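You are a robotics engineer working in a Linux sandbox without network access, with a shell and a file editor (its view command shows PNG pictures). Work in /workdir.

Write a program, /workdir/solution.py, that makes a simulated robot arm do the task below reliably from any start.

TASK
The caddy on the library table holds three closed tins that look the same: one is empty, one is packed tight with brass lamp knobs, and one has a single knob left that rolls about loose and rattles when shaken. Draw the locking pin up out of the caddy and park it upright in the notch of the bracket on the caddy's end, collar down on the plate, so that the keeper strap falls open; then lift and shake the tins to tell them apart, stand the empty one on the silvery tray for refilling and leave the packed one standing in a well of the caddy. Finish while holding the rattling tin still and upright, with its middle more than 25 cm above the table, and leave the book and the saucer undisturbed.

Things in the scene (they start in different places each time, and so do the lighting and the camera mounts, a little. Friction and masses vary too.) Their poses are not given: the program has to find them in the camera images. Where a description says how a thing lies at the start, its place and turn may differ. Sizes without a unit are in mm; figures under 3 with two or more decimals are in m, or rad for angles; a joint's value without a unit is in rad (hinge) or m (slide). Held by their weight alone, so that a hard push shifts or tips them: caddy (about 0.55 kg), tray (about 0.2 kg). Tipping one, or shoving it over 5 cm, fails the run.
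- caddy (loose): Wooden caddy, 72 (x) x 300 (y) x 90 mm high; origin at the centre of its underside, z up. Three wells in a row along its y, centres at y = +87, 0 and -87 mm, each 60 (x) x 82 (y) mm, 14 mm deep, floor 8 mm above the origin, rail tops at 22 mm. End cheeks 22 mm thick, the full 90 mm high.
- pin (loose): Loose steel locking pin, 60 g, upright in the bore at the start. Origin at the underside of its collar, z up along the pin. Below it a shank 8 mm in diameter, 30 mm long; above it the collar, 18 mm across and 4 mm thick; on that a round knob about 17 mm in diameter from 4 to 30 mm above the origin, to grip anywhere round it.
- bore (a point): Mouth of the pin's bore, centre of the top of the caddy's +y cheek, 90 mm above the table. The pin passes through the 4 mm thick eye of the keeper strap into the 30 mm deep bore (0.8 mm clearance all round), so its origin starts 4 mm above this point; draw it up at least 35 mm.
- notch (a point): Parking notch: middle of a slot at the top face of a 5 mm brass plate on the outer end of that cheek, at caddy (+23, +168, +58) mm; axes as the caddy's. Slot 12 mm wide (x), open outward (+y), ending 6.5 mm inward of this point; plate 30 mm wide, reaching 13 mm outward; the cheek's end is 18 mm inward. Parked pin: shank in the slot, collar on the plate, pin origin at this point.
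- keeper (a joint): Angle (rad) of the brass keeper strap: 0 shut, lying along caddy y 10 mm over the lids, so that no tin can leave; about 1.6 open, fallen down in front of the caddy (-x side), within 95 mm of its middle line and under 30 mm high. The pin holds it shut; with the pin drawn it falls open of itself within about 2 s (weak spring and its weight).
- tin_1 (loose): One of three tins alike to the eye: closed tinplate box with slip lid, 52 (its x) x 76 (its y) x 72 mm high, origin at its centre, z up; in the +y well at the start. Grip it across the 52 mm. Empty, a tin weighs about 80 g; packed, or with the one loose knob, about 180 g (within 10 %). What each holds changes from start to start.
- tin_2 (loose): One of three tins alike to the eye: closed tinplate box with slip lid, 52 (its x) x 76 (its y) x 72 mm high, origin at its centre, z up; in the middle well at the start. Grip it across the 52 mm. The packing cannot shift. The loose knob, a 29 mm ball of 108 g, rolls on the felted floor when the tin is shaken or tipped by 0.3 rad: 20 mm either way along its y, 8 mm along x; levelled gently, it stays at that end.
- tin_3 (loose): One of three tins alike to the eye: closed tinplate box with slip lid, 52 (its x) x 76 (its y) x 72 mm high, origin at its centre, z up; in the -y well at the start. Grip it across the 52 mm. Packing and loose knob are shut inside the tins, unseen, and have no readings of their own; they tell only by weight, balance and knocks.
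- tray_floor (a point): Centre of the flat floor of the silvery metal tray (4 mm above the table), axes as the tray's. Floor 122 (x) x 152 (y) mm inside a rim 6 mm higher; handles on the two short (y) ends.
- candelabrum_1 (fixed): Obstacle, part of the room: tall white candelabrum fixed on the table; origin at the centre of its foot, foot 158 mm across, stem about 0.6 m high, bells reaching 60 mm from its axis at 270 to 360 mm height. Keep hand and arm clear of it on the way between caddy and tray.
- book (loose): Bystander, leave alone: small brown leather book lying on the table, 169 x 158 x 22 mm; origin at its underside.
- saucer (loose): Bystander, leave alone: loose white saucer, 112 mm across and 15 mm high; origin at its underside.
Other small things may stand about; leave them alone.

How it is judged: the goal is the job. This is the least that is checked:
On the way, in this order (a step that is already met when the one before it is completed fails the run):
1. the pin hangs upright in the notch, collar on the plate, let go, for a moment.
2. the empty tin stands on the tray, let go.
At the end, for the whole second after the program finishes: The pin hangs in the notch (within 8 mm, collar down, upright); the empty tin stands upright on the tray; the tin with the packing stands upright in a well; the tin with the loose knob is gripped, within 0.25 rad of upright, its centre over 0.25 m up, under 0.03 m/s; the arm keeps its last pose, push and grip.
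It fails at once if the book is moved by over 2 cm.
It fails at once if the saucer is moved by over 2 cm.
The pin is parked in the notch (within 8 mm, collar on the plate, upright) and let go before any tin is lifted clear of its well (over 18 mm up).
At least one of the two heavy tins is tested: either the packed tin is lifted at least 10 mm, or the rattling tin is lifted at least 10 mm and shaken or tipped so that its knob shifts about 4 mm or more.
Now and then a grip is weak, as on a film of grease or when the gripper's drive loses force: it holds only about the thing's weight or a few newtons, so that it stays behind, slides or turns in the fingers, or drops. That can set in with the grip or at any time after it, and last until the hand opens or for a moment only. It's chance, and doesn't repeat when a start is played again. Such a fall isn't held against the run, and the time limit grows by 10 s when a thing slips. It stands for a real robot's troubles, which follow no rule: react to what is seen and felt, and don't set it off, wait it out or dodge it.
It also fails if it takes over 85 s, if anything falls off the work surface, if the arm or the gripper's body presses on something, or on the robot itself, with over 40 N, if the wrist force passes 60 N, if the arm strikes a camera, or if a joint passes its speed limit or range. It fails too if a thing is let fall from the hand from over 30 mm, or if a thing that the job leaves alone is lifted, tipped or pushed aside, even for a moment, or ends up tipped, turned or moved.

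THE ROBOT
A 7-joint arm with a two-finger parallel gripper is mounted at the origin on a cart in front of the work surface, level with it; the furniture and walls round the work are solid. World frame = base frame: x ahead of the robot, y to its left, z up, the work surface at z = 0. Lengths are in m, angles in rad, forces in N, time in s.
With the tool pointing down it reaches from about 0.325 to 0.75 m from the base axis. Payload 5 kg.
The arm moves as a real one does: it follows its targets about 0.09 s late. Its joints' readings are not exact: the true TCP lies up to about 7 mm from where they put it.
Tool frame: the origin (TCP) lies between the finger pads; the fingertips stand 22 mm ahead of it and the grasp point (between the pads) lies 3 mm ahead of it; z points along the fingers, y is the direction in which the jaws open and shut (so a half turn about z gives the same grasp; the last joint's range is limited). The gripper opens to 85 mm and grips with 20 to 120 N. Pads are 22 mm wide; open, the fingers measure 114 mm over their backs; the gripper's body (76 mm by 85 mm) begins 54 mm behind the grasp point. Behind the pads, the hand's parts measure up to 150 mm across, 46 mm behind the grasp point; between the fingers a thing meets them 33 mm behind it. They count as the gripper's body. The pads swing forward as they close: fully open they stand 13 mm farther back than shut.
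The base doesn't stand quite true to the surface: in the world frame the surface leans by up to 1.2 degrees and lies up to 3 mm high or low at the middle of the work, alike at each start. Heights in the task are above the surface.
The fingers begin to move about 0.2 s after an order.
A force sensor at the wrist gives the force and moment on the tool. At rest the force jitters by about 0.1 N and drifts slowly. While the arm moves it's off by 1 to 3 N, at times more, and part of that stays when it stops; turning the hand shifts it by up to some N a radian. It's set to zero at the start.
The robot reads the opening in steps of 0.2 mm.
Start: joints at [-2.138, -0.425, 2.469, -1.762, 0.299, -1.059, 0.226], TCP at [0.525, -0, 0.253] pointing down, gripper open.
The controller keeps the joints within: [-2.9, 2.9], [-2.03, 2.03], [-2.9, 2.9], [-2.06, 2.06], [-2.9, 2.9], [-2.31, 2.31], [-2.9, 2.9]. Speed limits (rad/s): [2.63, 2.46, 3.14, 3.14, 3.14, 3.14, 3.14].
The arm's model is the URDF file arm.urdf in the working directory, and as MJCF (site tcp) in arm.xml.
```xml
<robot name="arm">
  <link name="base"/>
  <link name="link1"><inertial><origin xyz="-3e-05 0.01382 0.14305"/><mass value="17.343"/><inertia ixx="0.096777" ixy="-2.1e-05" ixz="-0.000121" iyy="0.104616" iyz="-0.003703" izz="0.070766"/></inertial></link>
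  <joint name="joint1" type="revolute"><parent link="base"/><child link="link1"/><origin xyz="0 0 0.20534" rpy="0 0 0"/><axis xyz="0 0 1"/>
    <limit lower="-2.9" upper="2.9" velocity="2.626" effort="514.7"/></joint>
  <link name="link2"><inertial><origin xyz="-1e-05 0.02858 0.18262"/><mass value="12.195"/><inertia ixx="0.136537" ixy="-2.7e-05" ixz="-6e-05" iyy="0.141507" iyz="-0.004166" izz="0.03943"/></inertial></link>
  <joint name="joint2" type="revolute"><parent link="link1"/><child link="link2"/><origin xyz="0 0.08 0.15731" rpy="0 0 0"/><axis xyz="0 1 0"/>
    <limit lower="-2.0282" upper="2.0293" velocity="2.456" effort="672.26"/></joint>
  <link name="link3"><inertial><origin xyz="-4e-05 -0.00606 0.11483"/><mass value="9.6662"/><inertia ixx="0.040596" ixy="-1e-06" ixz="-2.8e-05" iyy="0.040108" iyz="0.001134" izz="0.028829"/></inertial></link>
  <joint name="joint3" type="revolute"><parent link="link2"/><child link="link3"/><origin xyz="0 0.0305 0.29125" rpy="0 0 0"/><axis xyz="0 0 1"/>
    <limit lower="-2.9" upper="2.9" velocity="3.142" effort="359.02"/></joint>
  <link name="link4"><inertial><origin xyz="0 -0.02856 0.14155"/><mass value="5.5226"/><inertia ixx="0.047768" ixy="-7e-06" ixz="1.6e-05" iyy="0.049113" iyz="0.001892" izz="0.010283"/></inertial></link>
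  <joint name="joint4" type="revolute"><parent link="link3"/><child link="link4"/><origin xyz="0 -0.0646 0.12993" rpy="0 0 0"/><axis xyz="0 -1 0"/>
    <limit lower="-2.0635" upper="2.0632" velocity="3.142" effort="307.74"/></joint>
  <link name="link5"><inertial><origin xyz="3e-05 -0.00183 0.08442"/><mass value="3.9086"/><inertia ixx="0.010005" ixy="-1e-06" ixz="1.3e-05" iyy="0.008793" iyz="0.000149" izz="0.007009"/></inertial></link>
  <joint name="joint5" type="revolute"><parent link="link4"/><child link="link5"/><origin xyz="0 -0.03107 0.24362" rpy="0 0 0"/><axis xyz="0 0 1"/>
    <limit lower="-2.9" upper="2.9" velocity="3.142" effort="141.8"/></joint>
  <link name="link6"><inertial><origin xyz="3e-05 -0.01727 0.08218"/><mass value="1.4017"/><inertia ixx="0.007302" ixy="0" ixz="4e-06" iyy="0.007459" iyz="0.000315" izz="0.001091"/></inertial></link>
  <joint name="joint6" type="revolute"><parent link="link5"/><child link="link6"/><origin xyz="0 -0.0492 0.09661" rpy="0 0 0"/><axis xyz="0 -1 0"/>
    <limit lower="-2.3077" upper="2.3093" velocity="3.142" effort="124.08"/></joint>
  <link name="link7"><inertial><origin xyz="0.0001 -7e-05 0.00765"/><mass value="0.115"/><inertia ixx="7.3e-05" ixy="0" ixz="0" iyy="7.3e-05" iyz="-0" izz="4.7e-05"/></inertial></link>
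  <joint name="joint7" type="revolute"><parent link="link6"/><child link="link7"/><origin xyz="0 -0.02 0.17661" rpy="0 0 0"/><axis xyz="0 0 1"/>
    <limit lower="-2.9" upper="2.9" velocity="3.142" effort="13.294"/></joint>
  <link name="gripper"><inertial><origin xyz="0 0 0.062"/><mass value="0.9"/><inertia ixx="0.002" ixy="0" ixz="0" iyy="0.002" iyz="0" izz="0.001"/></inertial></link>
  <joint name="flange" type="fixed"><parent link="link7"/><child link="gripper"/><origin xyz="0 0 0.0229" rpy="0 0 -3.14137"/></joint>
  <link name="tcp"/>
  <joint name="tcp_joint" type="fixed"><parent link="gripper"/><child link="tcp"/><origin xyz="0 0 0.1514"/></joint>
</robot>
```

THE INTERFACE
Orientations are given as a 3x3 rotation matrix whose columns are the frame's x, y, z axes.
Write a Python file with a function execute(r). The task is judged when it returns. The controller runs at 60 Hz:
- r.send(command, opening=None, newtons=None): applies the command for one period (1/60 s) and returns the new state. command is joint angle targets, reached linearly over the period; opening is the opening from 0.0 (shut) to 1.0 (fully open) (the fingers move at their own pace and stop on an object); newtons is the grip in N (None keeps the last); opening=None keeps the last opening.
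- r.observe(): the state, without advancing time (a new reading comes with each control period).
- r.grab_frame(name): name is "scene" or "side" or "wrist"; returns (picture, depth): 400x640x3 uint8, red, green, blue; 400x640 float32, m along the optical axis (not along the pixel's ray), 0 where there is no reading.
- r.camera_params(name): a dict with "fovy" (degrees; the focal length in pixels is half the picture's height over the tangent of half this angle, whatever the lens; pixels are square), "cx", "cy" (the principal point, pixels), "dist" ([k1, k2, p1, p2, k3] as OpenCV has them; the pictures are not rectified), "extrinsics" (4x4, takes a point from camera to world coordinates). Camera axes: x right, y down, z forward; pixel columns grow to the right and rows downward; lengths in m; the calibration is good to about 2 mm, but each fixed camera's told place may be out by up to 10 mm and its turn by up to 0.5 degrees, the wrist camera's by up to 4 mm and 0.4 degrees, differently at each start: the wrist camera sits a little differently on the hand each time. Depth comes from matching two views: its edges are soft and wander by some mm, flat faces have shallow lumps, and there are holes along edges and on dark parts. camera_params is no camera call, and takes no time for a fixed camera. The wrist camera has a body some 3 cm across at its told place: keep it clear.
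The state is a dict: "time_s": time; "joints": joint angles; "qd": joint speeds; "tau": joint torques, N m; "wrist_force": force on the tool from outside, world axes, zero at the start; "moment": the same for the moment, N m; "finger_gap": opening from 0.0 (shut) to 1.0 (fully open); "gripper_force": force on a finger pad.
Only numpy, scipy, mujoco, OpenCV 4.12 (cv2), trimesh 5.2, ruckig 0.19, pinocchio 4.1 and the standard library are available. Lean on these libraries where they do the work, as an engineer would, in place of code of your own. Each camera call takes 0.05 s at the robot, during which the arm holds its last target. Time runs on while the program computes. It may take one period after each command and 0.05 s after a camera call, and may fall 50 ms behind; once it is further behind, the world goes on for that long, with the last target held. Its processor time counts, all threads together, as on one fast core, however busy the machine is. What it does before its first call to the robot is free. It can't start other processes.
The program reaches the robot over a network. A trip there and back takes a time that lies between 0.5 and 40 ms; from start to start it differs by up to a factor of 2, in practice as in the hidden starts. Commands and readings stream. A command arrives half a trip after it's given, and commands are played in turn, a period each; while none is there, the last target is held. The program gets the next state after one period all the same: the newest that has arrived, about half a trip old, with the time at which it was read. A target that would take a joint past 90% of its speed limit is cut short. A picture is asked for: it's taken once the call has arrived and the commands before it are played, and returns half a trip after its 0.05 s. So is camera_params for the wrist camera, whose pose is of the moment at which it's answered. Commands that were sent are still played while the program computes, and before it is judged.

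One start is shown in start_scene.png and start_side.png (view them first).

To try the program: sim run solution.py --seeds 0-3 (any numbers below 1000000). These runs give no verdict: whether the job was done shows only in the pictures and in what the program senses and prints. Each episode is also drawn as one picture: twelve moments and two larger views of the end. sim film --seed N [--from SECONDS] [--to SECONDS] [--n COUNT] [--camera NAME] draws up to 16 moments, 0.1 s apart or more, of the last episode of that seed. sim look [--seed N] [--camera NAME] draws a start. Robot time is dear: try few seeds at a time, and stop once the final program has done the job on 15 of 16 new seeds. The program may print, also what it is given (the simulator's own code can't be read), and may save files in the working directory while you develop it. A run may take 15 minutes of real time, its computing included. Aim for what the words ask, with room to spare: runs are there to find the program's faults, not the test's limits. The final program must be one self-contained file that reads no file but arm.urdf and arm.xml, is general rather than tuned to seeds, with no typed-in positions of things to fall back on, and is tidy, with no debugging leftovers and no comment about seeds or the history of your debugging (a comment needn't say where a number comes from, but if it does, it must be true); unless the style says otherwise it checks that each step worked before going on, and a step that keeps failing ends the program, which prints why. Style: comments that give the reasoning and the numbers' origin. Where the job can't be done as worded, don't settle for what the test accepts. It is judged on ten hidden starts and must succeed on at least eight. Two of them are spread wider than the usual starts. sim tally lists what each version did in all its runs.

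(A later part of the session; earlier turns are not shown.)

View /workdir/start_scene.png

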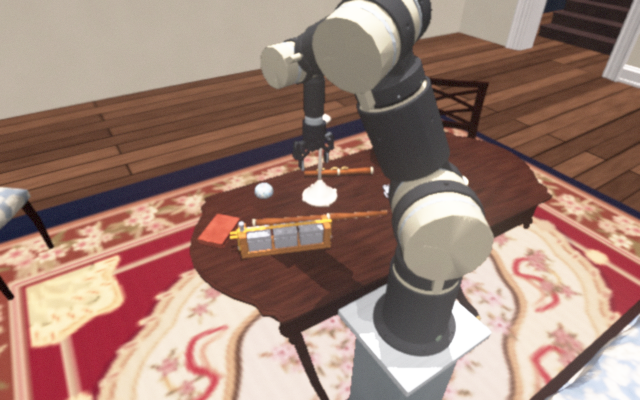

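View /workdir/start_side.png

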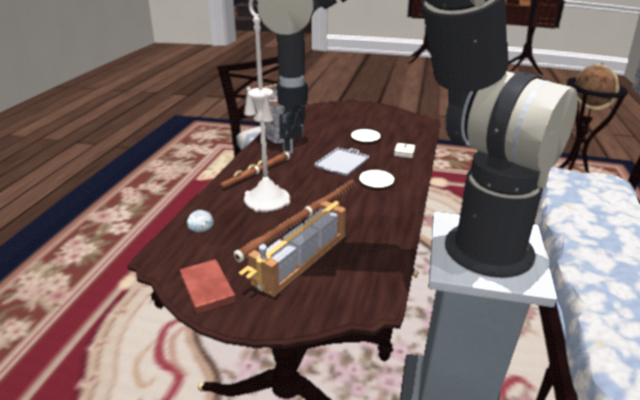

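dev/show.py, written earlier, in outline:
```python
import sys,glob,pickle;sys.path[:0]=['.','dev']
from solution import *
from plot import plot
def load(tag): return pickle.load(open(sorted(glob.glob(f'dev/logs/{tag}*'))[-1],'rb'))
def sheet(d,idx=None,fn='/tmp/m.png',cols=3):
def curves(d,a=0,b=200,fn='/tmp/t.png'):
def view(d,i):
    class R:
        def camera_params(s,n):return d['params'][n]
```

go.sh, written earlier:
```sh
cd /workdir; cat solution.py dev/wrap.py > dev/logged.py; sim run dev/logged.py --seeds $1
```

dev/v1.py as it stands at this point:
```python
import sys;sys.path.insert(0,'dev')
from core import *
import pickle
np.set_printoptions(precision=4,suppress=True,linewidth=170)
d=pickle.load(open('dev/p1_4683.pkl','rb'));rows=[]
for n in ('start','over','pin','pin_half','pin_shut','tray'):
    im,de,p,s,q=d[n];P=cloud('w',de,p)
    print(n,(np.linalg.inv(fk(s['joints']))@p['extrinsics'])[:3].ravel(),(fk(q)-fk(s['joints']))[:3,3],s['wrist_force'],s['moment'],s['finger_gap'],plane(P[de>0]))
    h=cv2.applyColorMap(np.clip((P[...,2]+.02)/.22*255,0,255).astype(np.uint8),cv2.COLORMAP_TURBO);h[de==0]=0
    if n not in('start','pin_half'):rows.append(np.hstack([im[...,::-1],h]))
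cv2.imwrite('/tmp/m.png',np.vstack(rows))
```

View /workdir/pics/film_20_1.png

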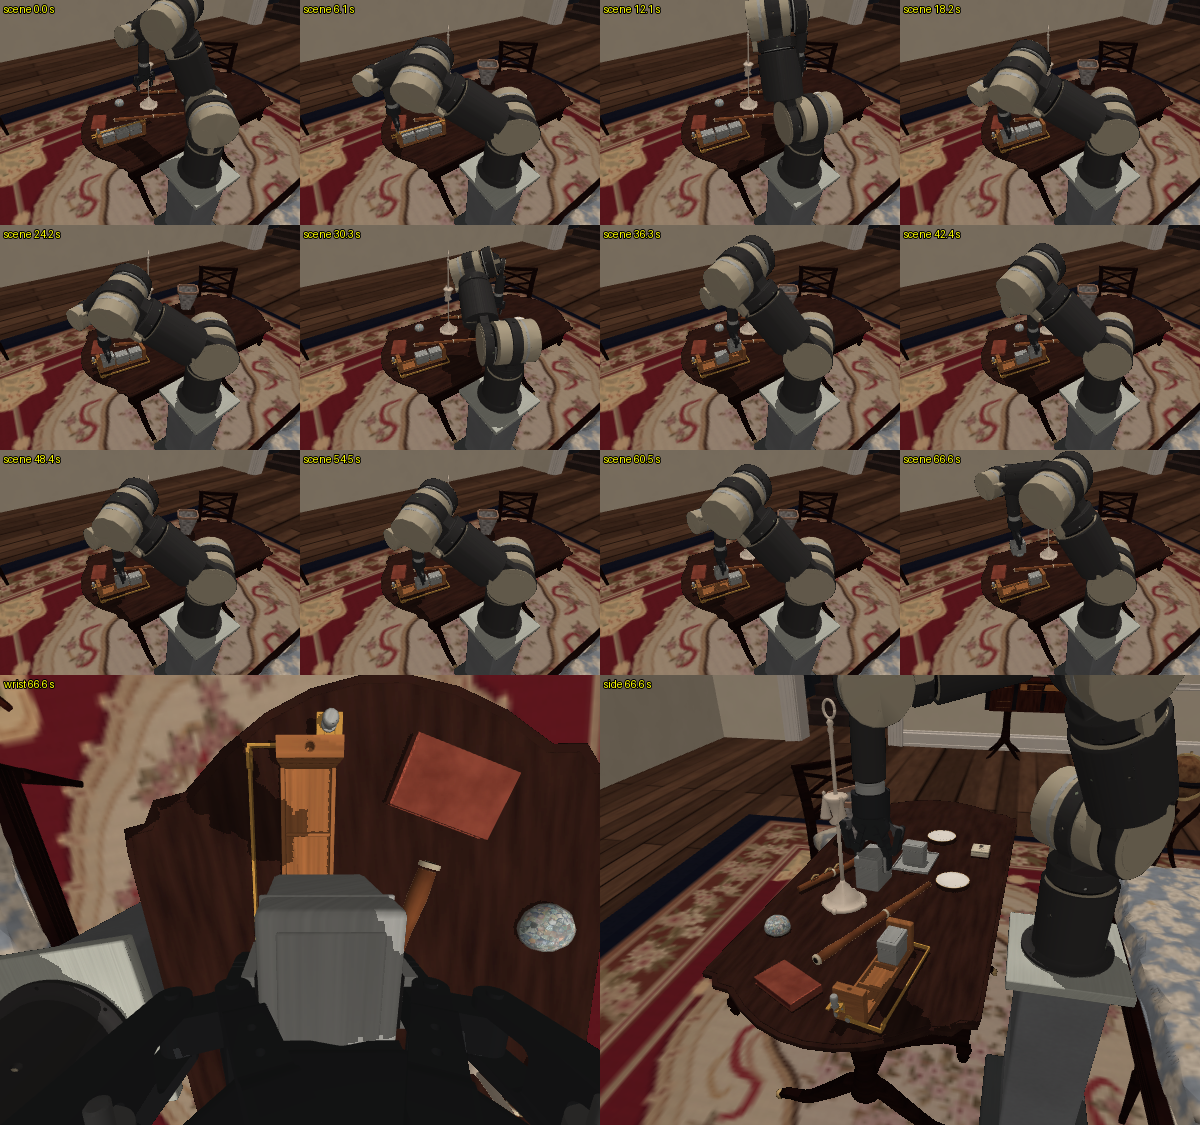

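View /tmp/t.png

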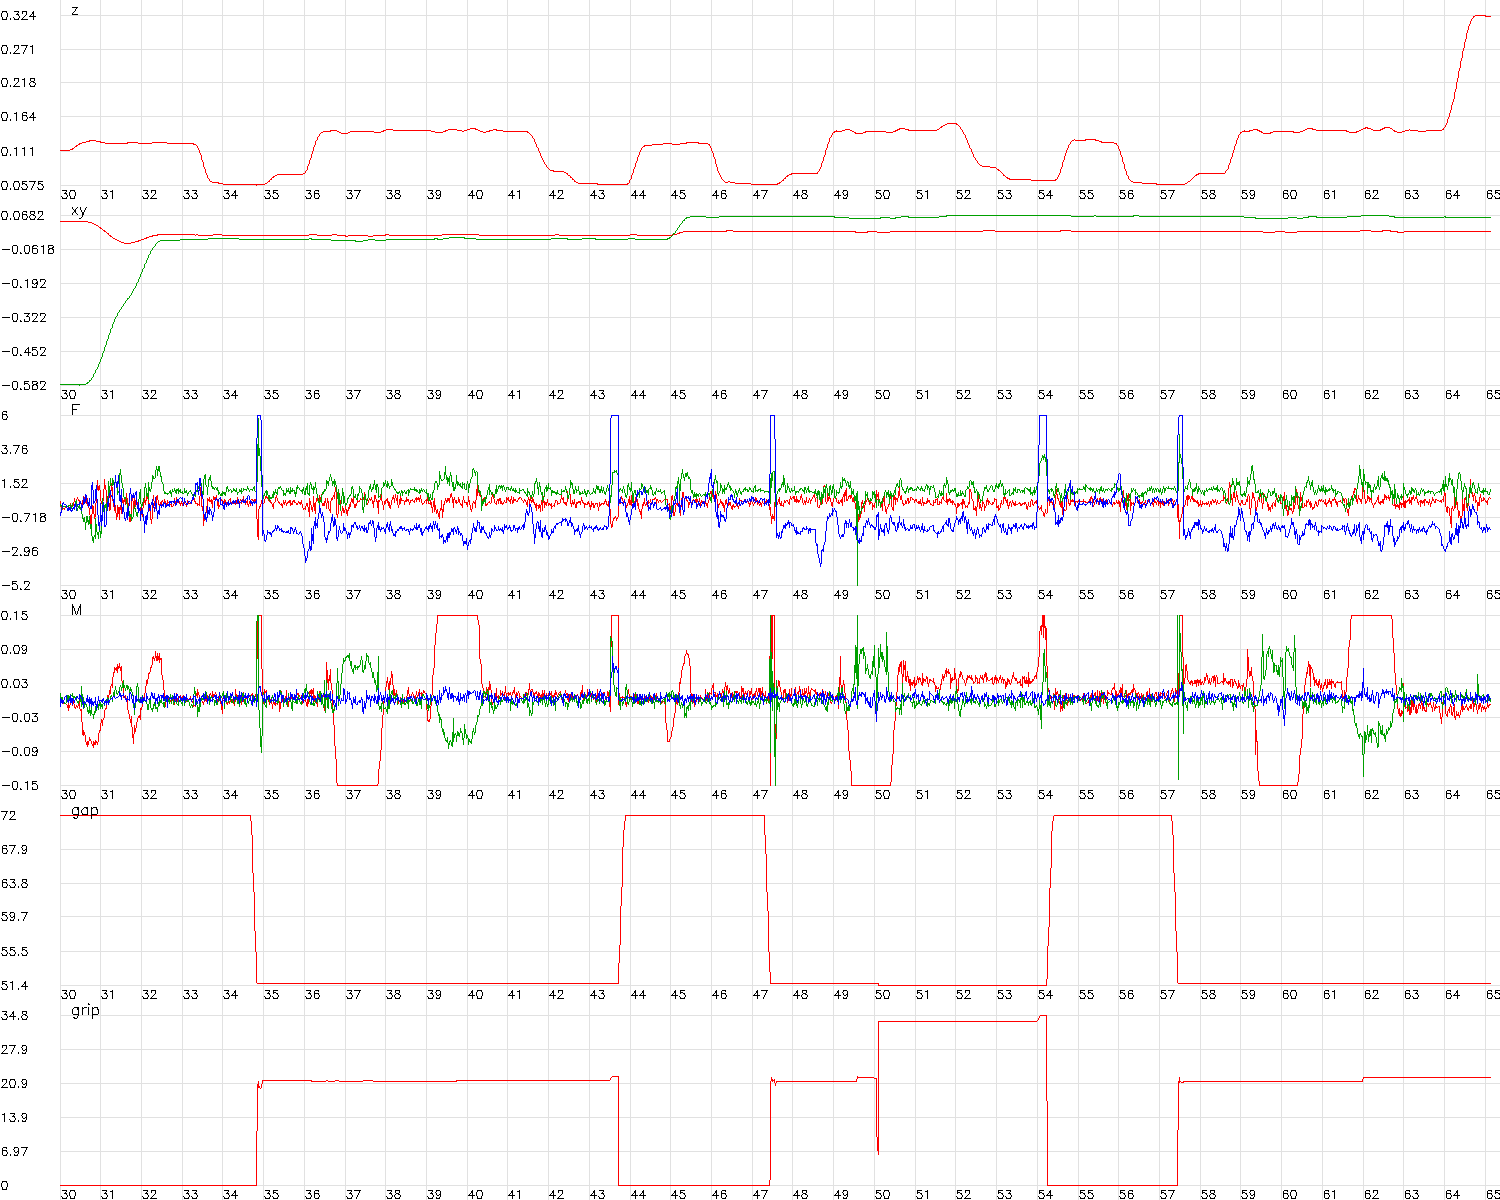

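```bash
cd /workdir; bash dev/go.sh 4-13 > dev/out1.txt; grep -vE "grip \[.?.?0(\.|\.000.?.?) +.?0(\.|\.000.?) +.?0(\.|\.000.?) *\]| seen \[|drawn|touched True|tray error|bracket" dev/out1.txt; grep -hE "bracket|touched" dev/out1.txt | awk '{$1="";$2="";print}' | sort | uniq -c
```

```text
seed 4: ran (50.01 s, 0.16 s of it while the program computed)
  peaks (forces smoothed over 0.04 s; joint_speed as a share of its limit): {'wrist_N': 11.37, 'joint_speed': 0.69}
  printed:
      6.0 s  pin [0.     0.139  0.0948] slide 0.0007
     10.2 s  the pin is parked
     18.1 s  tin 1 weighs 1.95 N
     24.2 s  tin 2 weighs 1.76 N
     30.4 s  tin 3 weighs 1.05 N
     36.2 s  tin 3 is empty and stands on the tray
     41.9 s  tin 2 weighs 1.93 N
     47.2 s  tin 2's balance shifts by 0.043 N m
     48.5 s  tin 2 rattles and is held up
    log 019_17831
seed 5: ran (43.06 s, 0.16 s of it while the program computed)
  peaks (forces smoothed over 0.04 s; joint_speed as a share of its limit): {'wrist_N': 18.52, 'joint_speed': 0.69}
  printed:
      6.0 s  pin [0.     0.139  0.0947] slide 0.0006
     10.0 s  the pin is parked
     18.3 s  tin 1 weighs 2.15 N
     24.2 s  tin 2 weighs 1.22 N
     29.8 s  tin 2 is empty and stands on the tray
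     34.8 s  tin 3 weighs 2.13 N
     40.3 s  tin 3's balance shifts by 0.046 N m
     41.6 s  tin 3 rattles and is held up
    log 018_19833
seed 6: ran (36.97 s, 0.14 s of it while the program computed)
  peaks (forces smoothed over 0.04 s; joint_speed as a share of its limit): {'wrist_N': 16.99, 'joint_speed': 0.69}
  printed:
      6.0 s  pin [0.    0.139 0.095] slide 0.0004
      9.8 s  the pin is parked
     18.0 s  tin 1 weighs 1.14 N
     23.6 s  tin 1 is empty and stands on the tray
     28.8 s  tin 3 weighs 2.13 N
     34.2 s  tin 3's balance shifts by 0.043 N m
     35.5 s  tin 3 rattles and is held up
    log 017_17297
seed 7: ran (13.94 s, 0.07 s of it while the program computed)
  peaks (forces smoothed over 0.04 s; joint_speed as a share of its limit): {'wrist_N': 7.2, 'joint_speed': 0.7}
  printed:
      6.1 s  pin [0.     0.139  0.0948] slide 0.0007
     10.1 s  the pin is parked
     12.5 s  stopped: the tray is not seen from above
    log 015_17282
seed 8: ran (1.4 s)
  peaks (forces smoothed over 0.04 s; joint_speed as a share of its limit): {'wrist_N': 0.04, 'joint_speed': 0.0}
  printed:
      0.0 s  stopped: not seen by the fixed cameras: candelabrum
    log 016_19921
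seed 9: ran (50.43 s, 0.17 s of it while the program computed)
  peaks (forces smoothed over 0.04 s; joint_speed as a share of its limit): {'wrist_N': 12.92, 'joint_speed': 0.69}
  printed:
      6.1 s  pin [0.     0.139  0.0947] slide 0.0005
     10.3 s  the pin is parked
     18.1 s  tin 1 weighs 0.73 N
     24.2 s  tin 1 is empty and stands on the tray
     29.9 s  tin 3 weighs 2.00 N
     35.4 s  tin 3's balance shifts by 0.002 N m
     42.3 s  tin 2 weighs 1.93 N
     47.6 s  tin 2's balance shifts by 0.039 N m
     48.9 s  tin 2 rattles and is held up
    log 021_18996
seed 10: ran (14.04 s, 0.07 s of it while the program computed)
  peaks (forces smoothed over 0.04 s; joint_speed as a share of its limit): {'wrist_N': 8.17, 'joint_speed': 0.7}
  printed:
      6.1 s  pin [0.     0.139  0.0948] slide 0.0007
     10.2 s  the pin is parked
     12.6 s  stopped: the tray is not seen from above
    log 020_18623
seed 11: ran (56.38 s, 0.13 s of it while the program computed)
  peaks (forces smoothed over 0.04 s; joint_speed as a share of its limit): {'wrist_N': 17.65, 'joint_speed': 0.7}
  printed:
      5.8 s  pin [0.     0.139  0.0946] slide 0.0009
     10.1 s  the pin is parked
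     18.3 s  tin 1 weighs 1.84 N
     24.4 s  tin 2 weighs 1.10 N
     30.4 s  tin 2 is empty and stands on the tray
     35.8 s  tin 3 weighs 2.06 N
     41.3 s  tin 3's balance shifts by 0.001 N m
     48.3 s  tin 1 weighs 1.91 N
     53.6 s  tin 1's balance shifts by 0.034 N m
     55.0 s  tin 1 rattles and is held up
    log 022_17858
seed 12: ran (62.67 s, 0.12 s of it while the program computed)
  peaks (forces smoothed over 0.04 s; joint_speed as a share of its limit): {'wrist_N': 17.17, 'joint_speed': 0.7}
  printed:
      5.9 s  pin [0.     0.139  0.0947] slide 0.0008
     10.1 s  the pin is parked
     18.5 s  tin 1 weighs 1.97 N
     24.6 s  tin 2 weighs 2.10 N
     30.6 s  tin 3 weighs 1.23 N
     36.6 s  tin 3 is empty and stands on the tray
     42.6 s  tin 2 weighs 1.86 N
     48.0 s  tin 2's balance shifts by 0.008 N m
     54.6 s  tin 1 weighs 1.93 N
     59.9 s  tin 1's balance shifts by 0.039 N m
     61.2 s  tin 1 rattles and is held up
    log 023_19330
seed 13: stopped at 80.78 s: the program stopped with an error, or used up its computing time (80.78 s, 0.06 s of it while the program computed)
  peaks (forces smoothed over 0.04 s; joint_speed as a share of its limit): {'wrist_N': 21.83, 'joint_speed': 0.7}
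  printed:
    Traceback (most recent call last):
      File "/workdir/dev/logged.py", line 1021, in execute
        pickle.dump(dict(log=log,frames=frames,params=params),open('/workdir/dev/logs/%s.pkl'%tag,'wb'));print('log',tag)
        ~~~~~~~~~~~^^^^^^^^^^^^^^^^^^^^^^^^^^^^^^^^^^^^^^^^^^^^^^^^^^^^^^^^^^^^^^^^^^^^^^^^^^^^^^^^^^^^^
    OSError: [Errno 27] File too large
      6.2 s  pin [0.     0.139  0.0944] slide 0.0007
     10.6 s  the pin is parked
     18.5 s  tin 1 weighs 2.03 N
     24.7 s  tin 2 weighs 1.98 N
     33.5 s  tin 3: it is not coming with the hand
     36.8 s  grip [0.     0.0001 0.0166] 0.025
     39.6 s  touched False -0.0039
     40.5 s  tin 3: it is not coming with the hand
     44.1 s  grip [-0.0001  0.0001  0.0069] 0.009
     46.3 s  tin 3: it is not coming with the hand
     49.9 s  tin 3 weighs 1.06 N
     56.0 s  tin 3 is empty and stands on the tray
     62.0 s  tin 2 weighs 1.97 N
     67.3 s  tin 2's balance shifts by 0.003 N m
     74.1 s  tin 1 weighs 1.92 N
     79.4 s  tin 1's balance shifts by 0.046 N m
     80.7 s  tin 1 rattles and is held up
10 run
      1   bracket [ 0.0011 -0.0003 0.0006] 0.0276
      1   bracket [ 0.0015 -0.0018 -0.0003] 0.0277
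      1   bracket [ 0.0016 -0.0012 0.0002] 0.0283
      1   bracket [ 0.002 -0.0008 0.0012] 0.0272
      1   bracket [ 0.0024 -0.0007 0.0003] 0.0269
      1   bracket [ 0.0028 -0.0003 0.0015] 0.0288
      1   bracket [ 0.0029 -0.0004 0.0009] 0.0288
      1   bracket [ 0.0032 -0.0005 0.0011] 0.0278
      1   bracket [0.0012 0.0003 0.0008] 0.0275
      1   touched False -0.0039
      5   touched True -0.0001
      2   touched True -0.0002
      1   touched True -0.0003
      1   touched True -0.0005
      1   touched True 0.0000
      6   touched True 0.0001
      3   touched True 0.0002
      2   touched True 0.0003
      1   touched True 0.0004
      3   touched True 0.0005
      1   touched True 0.0006
      2   touched True 0.0007
      1   touched True 0.0008
      1   touched True 0.0013
```

```bash
cd /workdir; sed -n '/^seed 13:/,$p' dev/out1.txt | sed -n 22,60p; ls -la dev/logs | tail -4; rm dev/logs/024*; python - <<'E'
import sys;sys.path[:0]=['.','dev']
from show import *
ims=[]
for tag,i in (('015',-1),('020',-1),('016',0)):
    d=load(tag);v,tcp=view(d,i);t=fit_table(v);im=d['frames'][i][1][0][...,::-1]
    print(tag,t[:3,2:].T, tcp[:3,3]); v0,_=view(d,0);print(find_tray(v0,fit_table(v0),(.9,0),.7,.008)[:2,3])
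    ims.append(np.hstack([im,np.dstack([v.grey*255]*3).astype(np.uint8)]))
for i in (0,1):
  v,tcp=view(d,i);t=fit_table(v);P=v.points(t,[0.15, -0.85, 0.25], [0.95, 0.85, 0.4]);P=P[np.linalg.norm(P[:,:2]-tcp[:2,3],axis=1)>.09]
  for g in clusters(P,.02)[:6]:print(len(g),span(g))
cv2.imwrite('/tmp/m.png',np.vstack(ims))
E
sim film --seed 13 --from 26 --to 42 --n 12 --camera wrist
```

View /tmp/m.png

```text
     26.2 s  touched True -0.0002
     28.3 s  tin 3 seen [-0.0019 -0.     -0.0005] was [ 0.0009 -0.0005 -0.0003] [ 0.002 -0.005  0.004]
     31.0 s  grip [-0.      0.0002  0.0003] 0.019
     31.2 s  grip [0.0003 0.0002 0.    ] 0.016
     32.5 s  touched True -0.0001
     33.5 s  tin 3: it is not coming with the hand
     34.1 s  tin 3 seen [-0.0018  0.0004 -0.0005] was [-0.0018  0.0001 -0.0005] [ 0.006 -0.005  0.009]
     36.8 s  grip [0.     0.0001 0.0166] 0.025
     36.9 s  grip [-0.0001  0.      0.0003] 0.001
     39.6 s  touched False -0.0039
     40.5 s  tin 3: it is not coming with the hand
     41.4 s  tin 3 seen [-0.0018  0.0004 -0.0005] was [-0.0017  0.0002 -0.0005] [ 0.004 -0.004  0.016]
     44.1 s  grip [-0.0001  0.0001  0.0069] 0.009
     44.3 s  grip [-0.0001  0.      0.    ] 0.001
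     45.4 s  touched True 0.0005
     46.3 s  tin 3: it is not coming with the hand
     47.2 s  tin 3 seen [-0.002   0.0014 -0.0005] was [-0.002   0.0011 -0.0004] [ 0.    -0.004  0.018]
     49.9 s  grip [-0.0004  0.0001  0.0003] 0.013
     49.9 s  tin 3 weighs 1.06 N
     52.9 s  tray error -0.0008 10967
     53.3 s  grip [-0.0005  0.0001  0.    ] 0.013
     55.0 s  touched True -0.0005
     56.0 s  tin 3 is empty and stands on the tray
     59.2 s  tin 2 seen [-0.0009  0.0005 -0.0002] was [-0.0009  0.0004 -0.0002] [-0.006 -0.     0.018]
     62.0 s  grip [-0.0005  0.0002  0.0004] 0.008
     62.0 s  tin 2 weighs 1.97 N
     64.9 s  grip [-0.0004  0.0002 -0.    ] 0.007
     67.3 s  grip [-0.0006  0.0002 -0.    ] 0.008
     67.3 s  tin 2's balance shifts by 0.003 N m
     68.2 s  grip [-0.0006  0.0002 -0.    ] 0.008
     69.7 s  touched True -0.0001
     71.7 s  tin 1 seen [-0.0001  0.0012 -0.0002] was [-0.0001  0.0008 -0.0002] [-0.032 -0.015  3.135]
     74.1 s  grip [-0.0006  0.0001  0.0004] 0.007
     74.1 s  tin 1 weighs 1.92 N
     77.0 s  grip [-0.0006  0.0001 -0.    ] 0.008
     79.4 s  grip [-0.0007  0.0001  0.    ] 0.010
     79.4 s  tin 1's balance shifts by 0.046 N m
     80.7 s  grip [-0.0007  0.0001  0.    ] 0.008
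     80.7 s  tin 1 rattles and is held up
-rw-r--r-- 1 agent agent 46212906 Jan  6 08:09 021_18996.pkl
-rw-r--r-- 1 agent agent 53551527 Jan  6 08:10 022_17858.pkl
-rw-r--r-- 1 agent agent 60896452 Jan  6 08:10 023_19330.pkl
-rw-r--r-- 1 agent agent 67108864 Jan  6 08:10 024_19899.pkl
015 [[-1.17241787e-04 -1.14151089e-02  9.99934839e-01]
 [ 0.00000000e+00  0.00000000e+00 -3.52127539e-03]] [ 0.26299212 -0.38941594  0.30086148]
[ 0.43201338 -0.64398337]
020 [[-0.00418943 -0.01504363  0.99987806]
 [ 0.          0.         -0.00643607]] [ 0.26962682 -0.38485391  0.30084331]
[ 0.44802146 -0.64393846]
016 [[-0.00565634 -0.00643059  0.99996333]
 [ 0.          0.          0.00127744]] [5.24914344e-01 7.59750189e-06 2.53134505e-01]
[ 0.64799145 -0.10000972]
613 (array([ 0.65341306, -0.10775961,  0.30897491]), array([0.08093296, 0.07379661, 0.08878212]))
77 (array([0.15431898, 0.00178382, 0.37246079]), array([0.00826123, 0.02012728, 0.05451513]))
3 (array([ 0.68329578, -0.35536668,  0.25672221]), array([0.00499767, 0.01444486, 0.00911379]))
38 (array([ 0.62500061, -0.0961208 ,  0.33181501]), array([0.06761545, 0.05605177, 0.07461553]))
11 (array([0.16043325, 0.01631788, 0.37139835]), array([0.01992755, 0.01435143, 0.05041758]))
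9 (array([ 0.63387487, -0.00666657,  0.29047305]), array([0.03266265, 0.02976018, 0.07832313]))
picture: /workdir/pics/part_1_13.png
```

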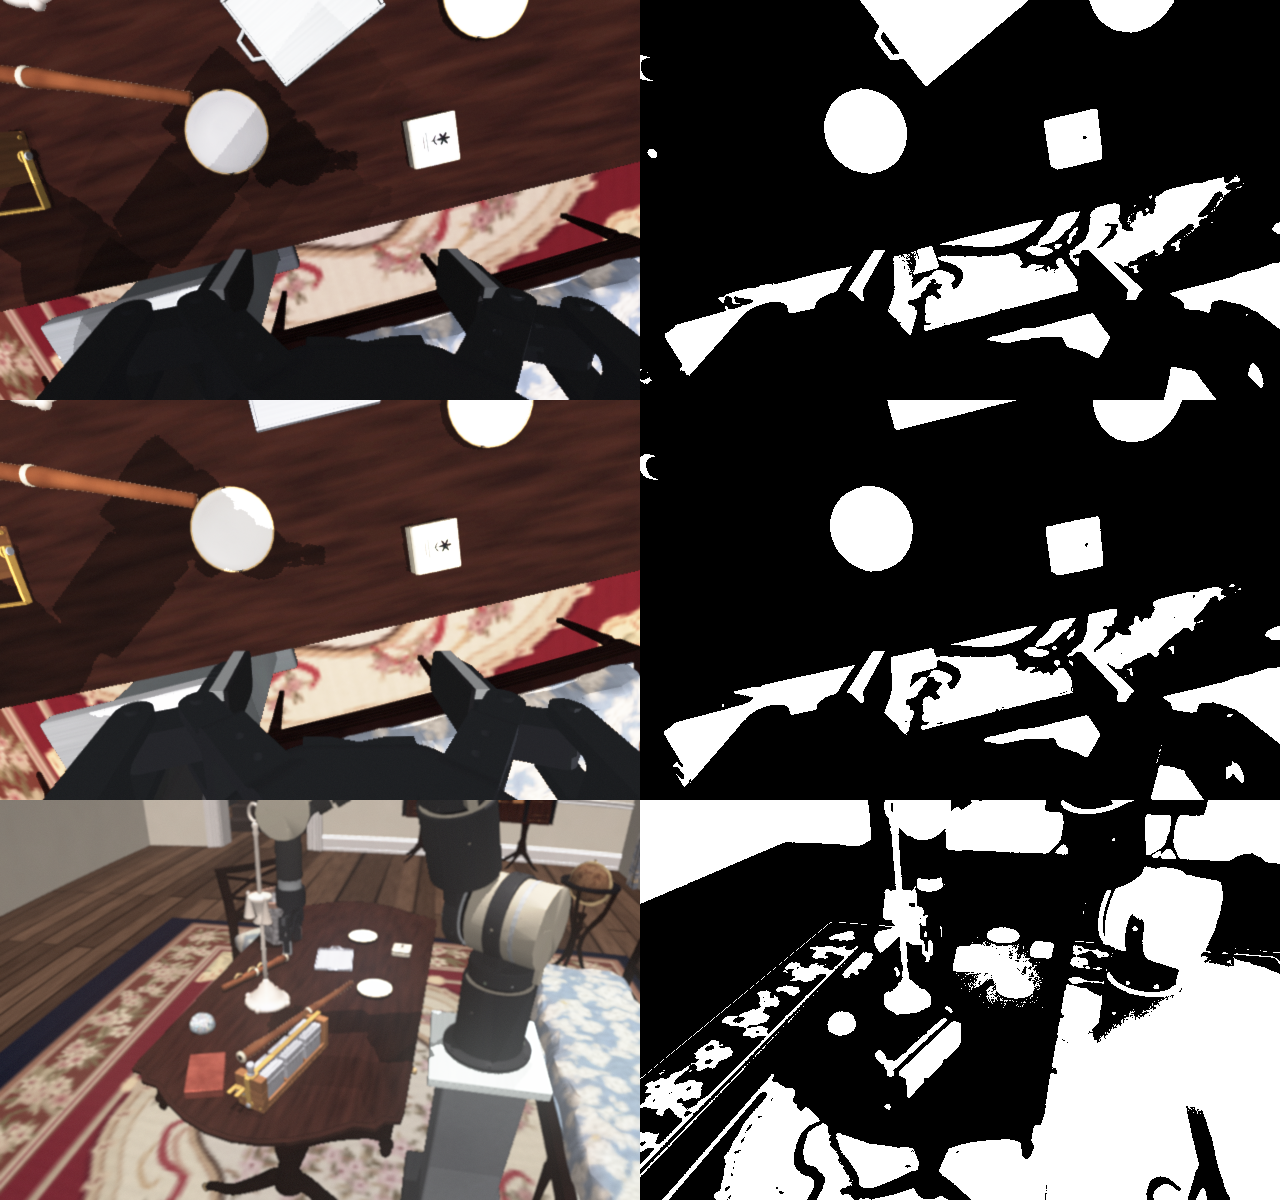

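```bash
cd /workdir; python - <<'E'
import sys;sys.path[:0]=['.','dev']
from show import *
K=Kinematics()
np.set_printoptions(precision=2,suppress=True,linewidth=200)
for tag in ('011','012','013','014','017','018','019','021','022','023'):
    L=load(tag)['log'];t=np.array([l[1]['time_s'] for l in L]);F=np.array([l[1]['wrist_force'][2] for l in L]);o=np.array([l[2] for l in L]);z=np.array([K.forward(l[1]['joints'])[2,3] for l in L])
    for i in np.flatnonzero((o[1:]==0)&(o[:-1]>.8))+1:
        j=i+np.argmax(o[i:]>0) if (o[i:]>0).any() else len(o)-1
        m=lambda a,b:F[a:b].mean()
        k=i+np.argmax(z[i:]>z[i]+.014)
        print(tag,'%.1f'%t[i],'tare',np.array([m(i-36,i-18),m(i-18,i),m(i,i+12)]),'up',np.array([m(k+10+12*n,k+22+12*n) for n in range(3)]),'down',np.array([m(j-32,j-18),m(j-18,j-6)]),'open',np.array([m(j+14,j+22)]) if j<len(o)-1 else '')
E
python dev/show.py 023 24 31
```

View /tmp/t.png

```text
011 17.2 tare [0.13 0.02 0.04] up [-0.74 -0.85 -1.84] down [-0.45 -0.47] open [0.42]
011 28.6 tare [0.18 0.19 0.27] up [-1.75 -1.8  -2.78] down [-0.75 -1.78] open 
012 17.0 tare [-0.12 -0.13 -0.03] up [-2.06 -1.96 -1.63] down [-1.82 -1.79] open [0.12]
012 23.0 tare [ 0.05  0.03 -0.07] up [-1.01 -1.14 -1.61] down [-0.9  -0.78] open [0.08]
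012 33.8 tare [ 0.06  0.   -0.11] up [-1.95 -1.9  -2.7 ] down [-0.76 -1.84] open 
013 17.1 tare [0.14 0.12 0.14] up [-1.68 -1.75 -1.39] down [-1.59 -1.5 ] open [0.32]
013 23.1 tare [0.12 0.21 0.18] up [-1.86 -1.97 -1.48] down [-1.73 -1.54] open [0.23]
013 29.2 tare [0.15 0.25 0.16] up [-0.81 -0.8  -1.65] down [-0.4  -0.58] open [0.24]
013 40.3 tare [0.17 0.12 0.18] up [-1.99 -1.98 -2.92] down [-1.57 -1.47] open [0.33]
013 52.3 tare [-0.4   0.04  0.03] up [-1.67 -1.68 -2.91] down [-0.52 -1.76] open 
014 17.5 tare [0.09 0.04 0.08] up [-0.78 -0.93 -0.77] down [-0.68 -0.6 ] open [0.11]
014 22.8 tare [-0.24  0.24  0.24] up [-0.8  -0.84 -1.73] down [-0.63 -0.62] open [0.18]
014 34.5 tare [0.17 0.23 0.42] up [-1.7  -1.62 -2.71] down [-1.43 -1.47] open [0.26]
014 47.1 tare [0.28 0.38 0.38] up [-1.68 -1.54 -2.87] down [-1.37 -1.34] open [0.46]
014 57.1 tare [0.16 0.42 0.29] up [-1.6  -1.6  -2.44] down [-0.43 -1.41] open 
017 16.6 tare [0.27 0.23 0.17] up [-0.93 -0.9  -1.85] down [-0.57 -0.57] open [0.23]
017 27.4 tare [0.16 0.29 0.15] up [-1.75 -1.9  -2.99] down [-0.3  -1.75] open 
018 16.9 tare [0.06 0.23 0.24] up [-1.98 -1.88 -1.48] down [-1.6 -1.6] open [0.26]
018 22.8 tare [0.19 0.2  0.16] up [-1.03 -1.04 -1.61] down [-0.7  -0.64] open [0.21]
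018 33.5 tare [-0.01  0.1   0.07] up [-2.13 -2.03 -3.05] down [-0.72 -1.74] open 
019 16.8 tare [-0.43  0.11  0.18] up [-1.88 -1.82 -1.46] down [-1.6  -1.72] open [0.3]
019 22.9 tare [0.08 0.1  0.11] up [-1.73 -1.61 -1.49] down [-1.61 -1.66] open [0.28]
019 29.0 tare [0.14 0.18 0.11] up [-0.84 -0.89 -1.74] down [-0.81 -0.69] open [0.15]
019 40.5 tare [0.06 0.1  0.08] up [-1.88 -1.81 -2.95] down [-0.26 -1.84] open 
021 16.8 tare [-0.55 -0.08 -0.  ] up [-0.79 -0.8  -1.79] down [-0.7  -0.82] open [0.2]
021 28.5 tare [-0.07  0.09  0.02] up [-1.98 -1.86 -2.82] down [-1.72 -1.72] open [-0.04]
021 40.9 tare [ 0.04 -0.04 -0.08] up [-1.95 -2.   -3.11] down [-1.14 -2.  ] open 
022 16.9 tare [-0.19  0.19  0.13] up [-1.62 -1.67 -1.26] down [-1.32 -1.46] open [0.26]
022 23.1 tare [0.1  0.29 0.22] up [-0.8  -0.85 -1.7 ] down [-0.53 -0.56] open [0.31]
022 34.4 tare [0.25 0.28 0.19] up [-1.84 -1.76 -2.76] down [-1.51 -1.43] open [0.28]
022 47.0 tare [-0.34  0.21  0.26] up [-1.7  -1.67 -2.84] down [-0.41 -1.43] open 
023 17.1 tare [-0.16  0.24  0.04] up [-1.71 -1.72 -1.15] down [-1.4  -1.44] open [0.41]
023 23.2 tare [0.16 0.36 0.34] up [-1.76 -1.73 -1.19] down [-1.46 -1.46] open [0.44]
023 29.3 tare [0.35 0.38 0.36] up [-0.91 -0.85 -1.69] down [-0.5  -0.46] open [0.38]
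023 41.2 tare [0.27 0.27 0.36] up [-1.59 -1.57 -2.68] down [-1.42 -1.54] open [0.45]
023 53.3 tare [0.06 0.26 0.23] up [-1.68 -1.69 -3.16] down [-1.19 -1.67] open
```

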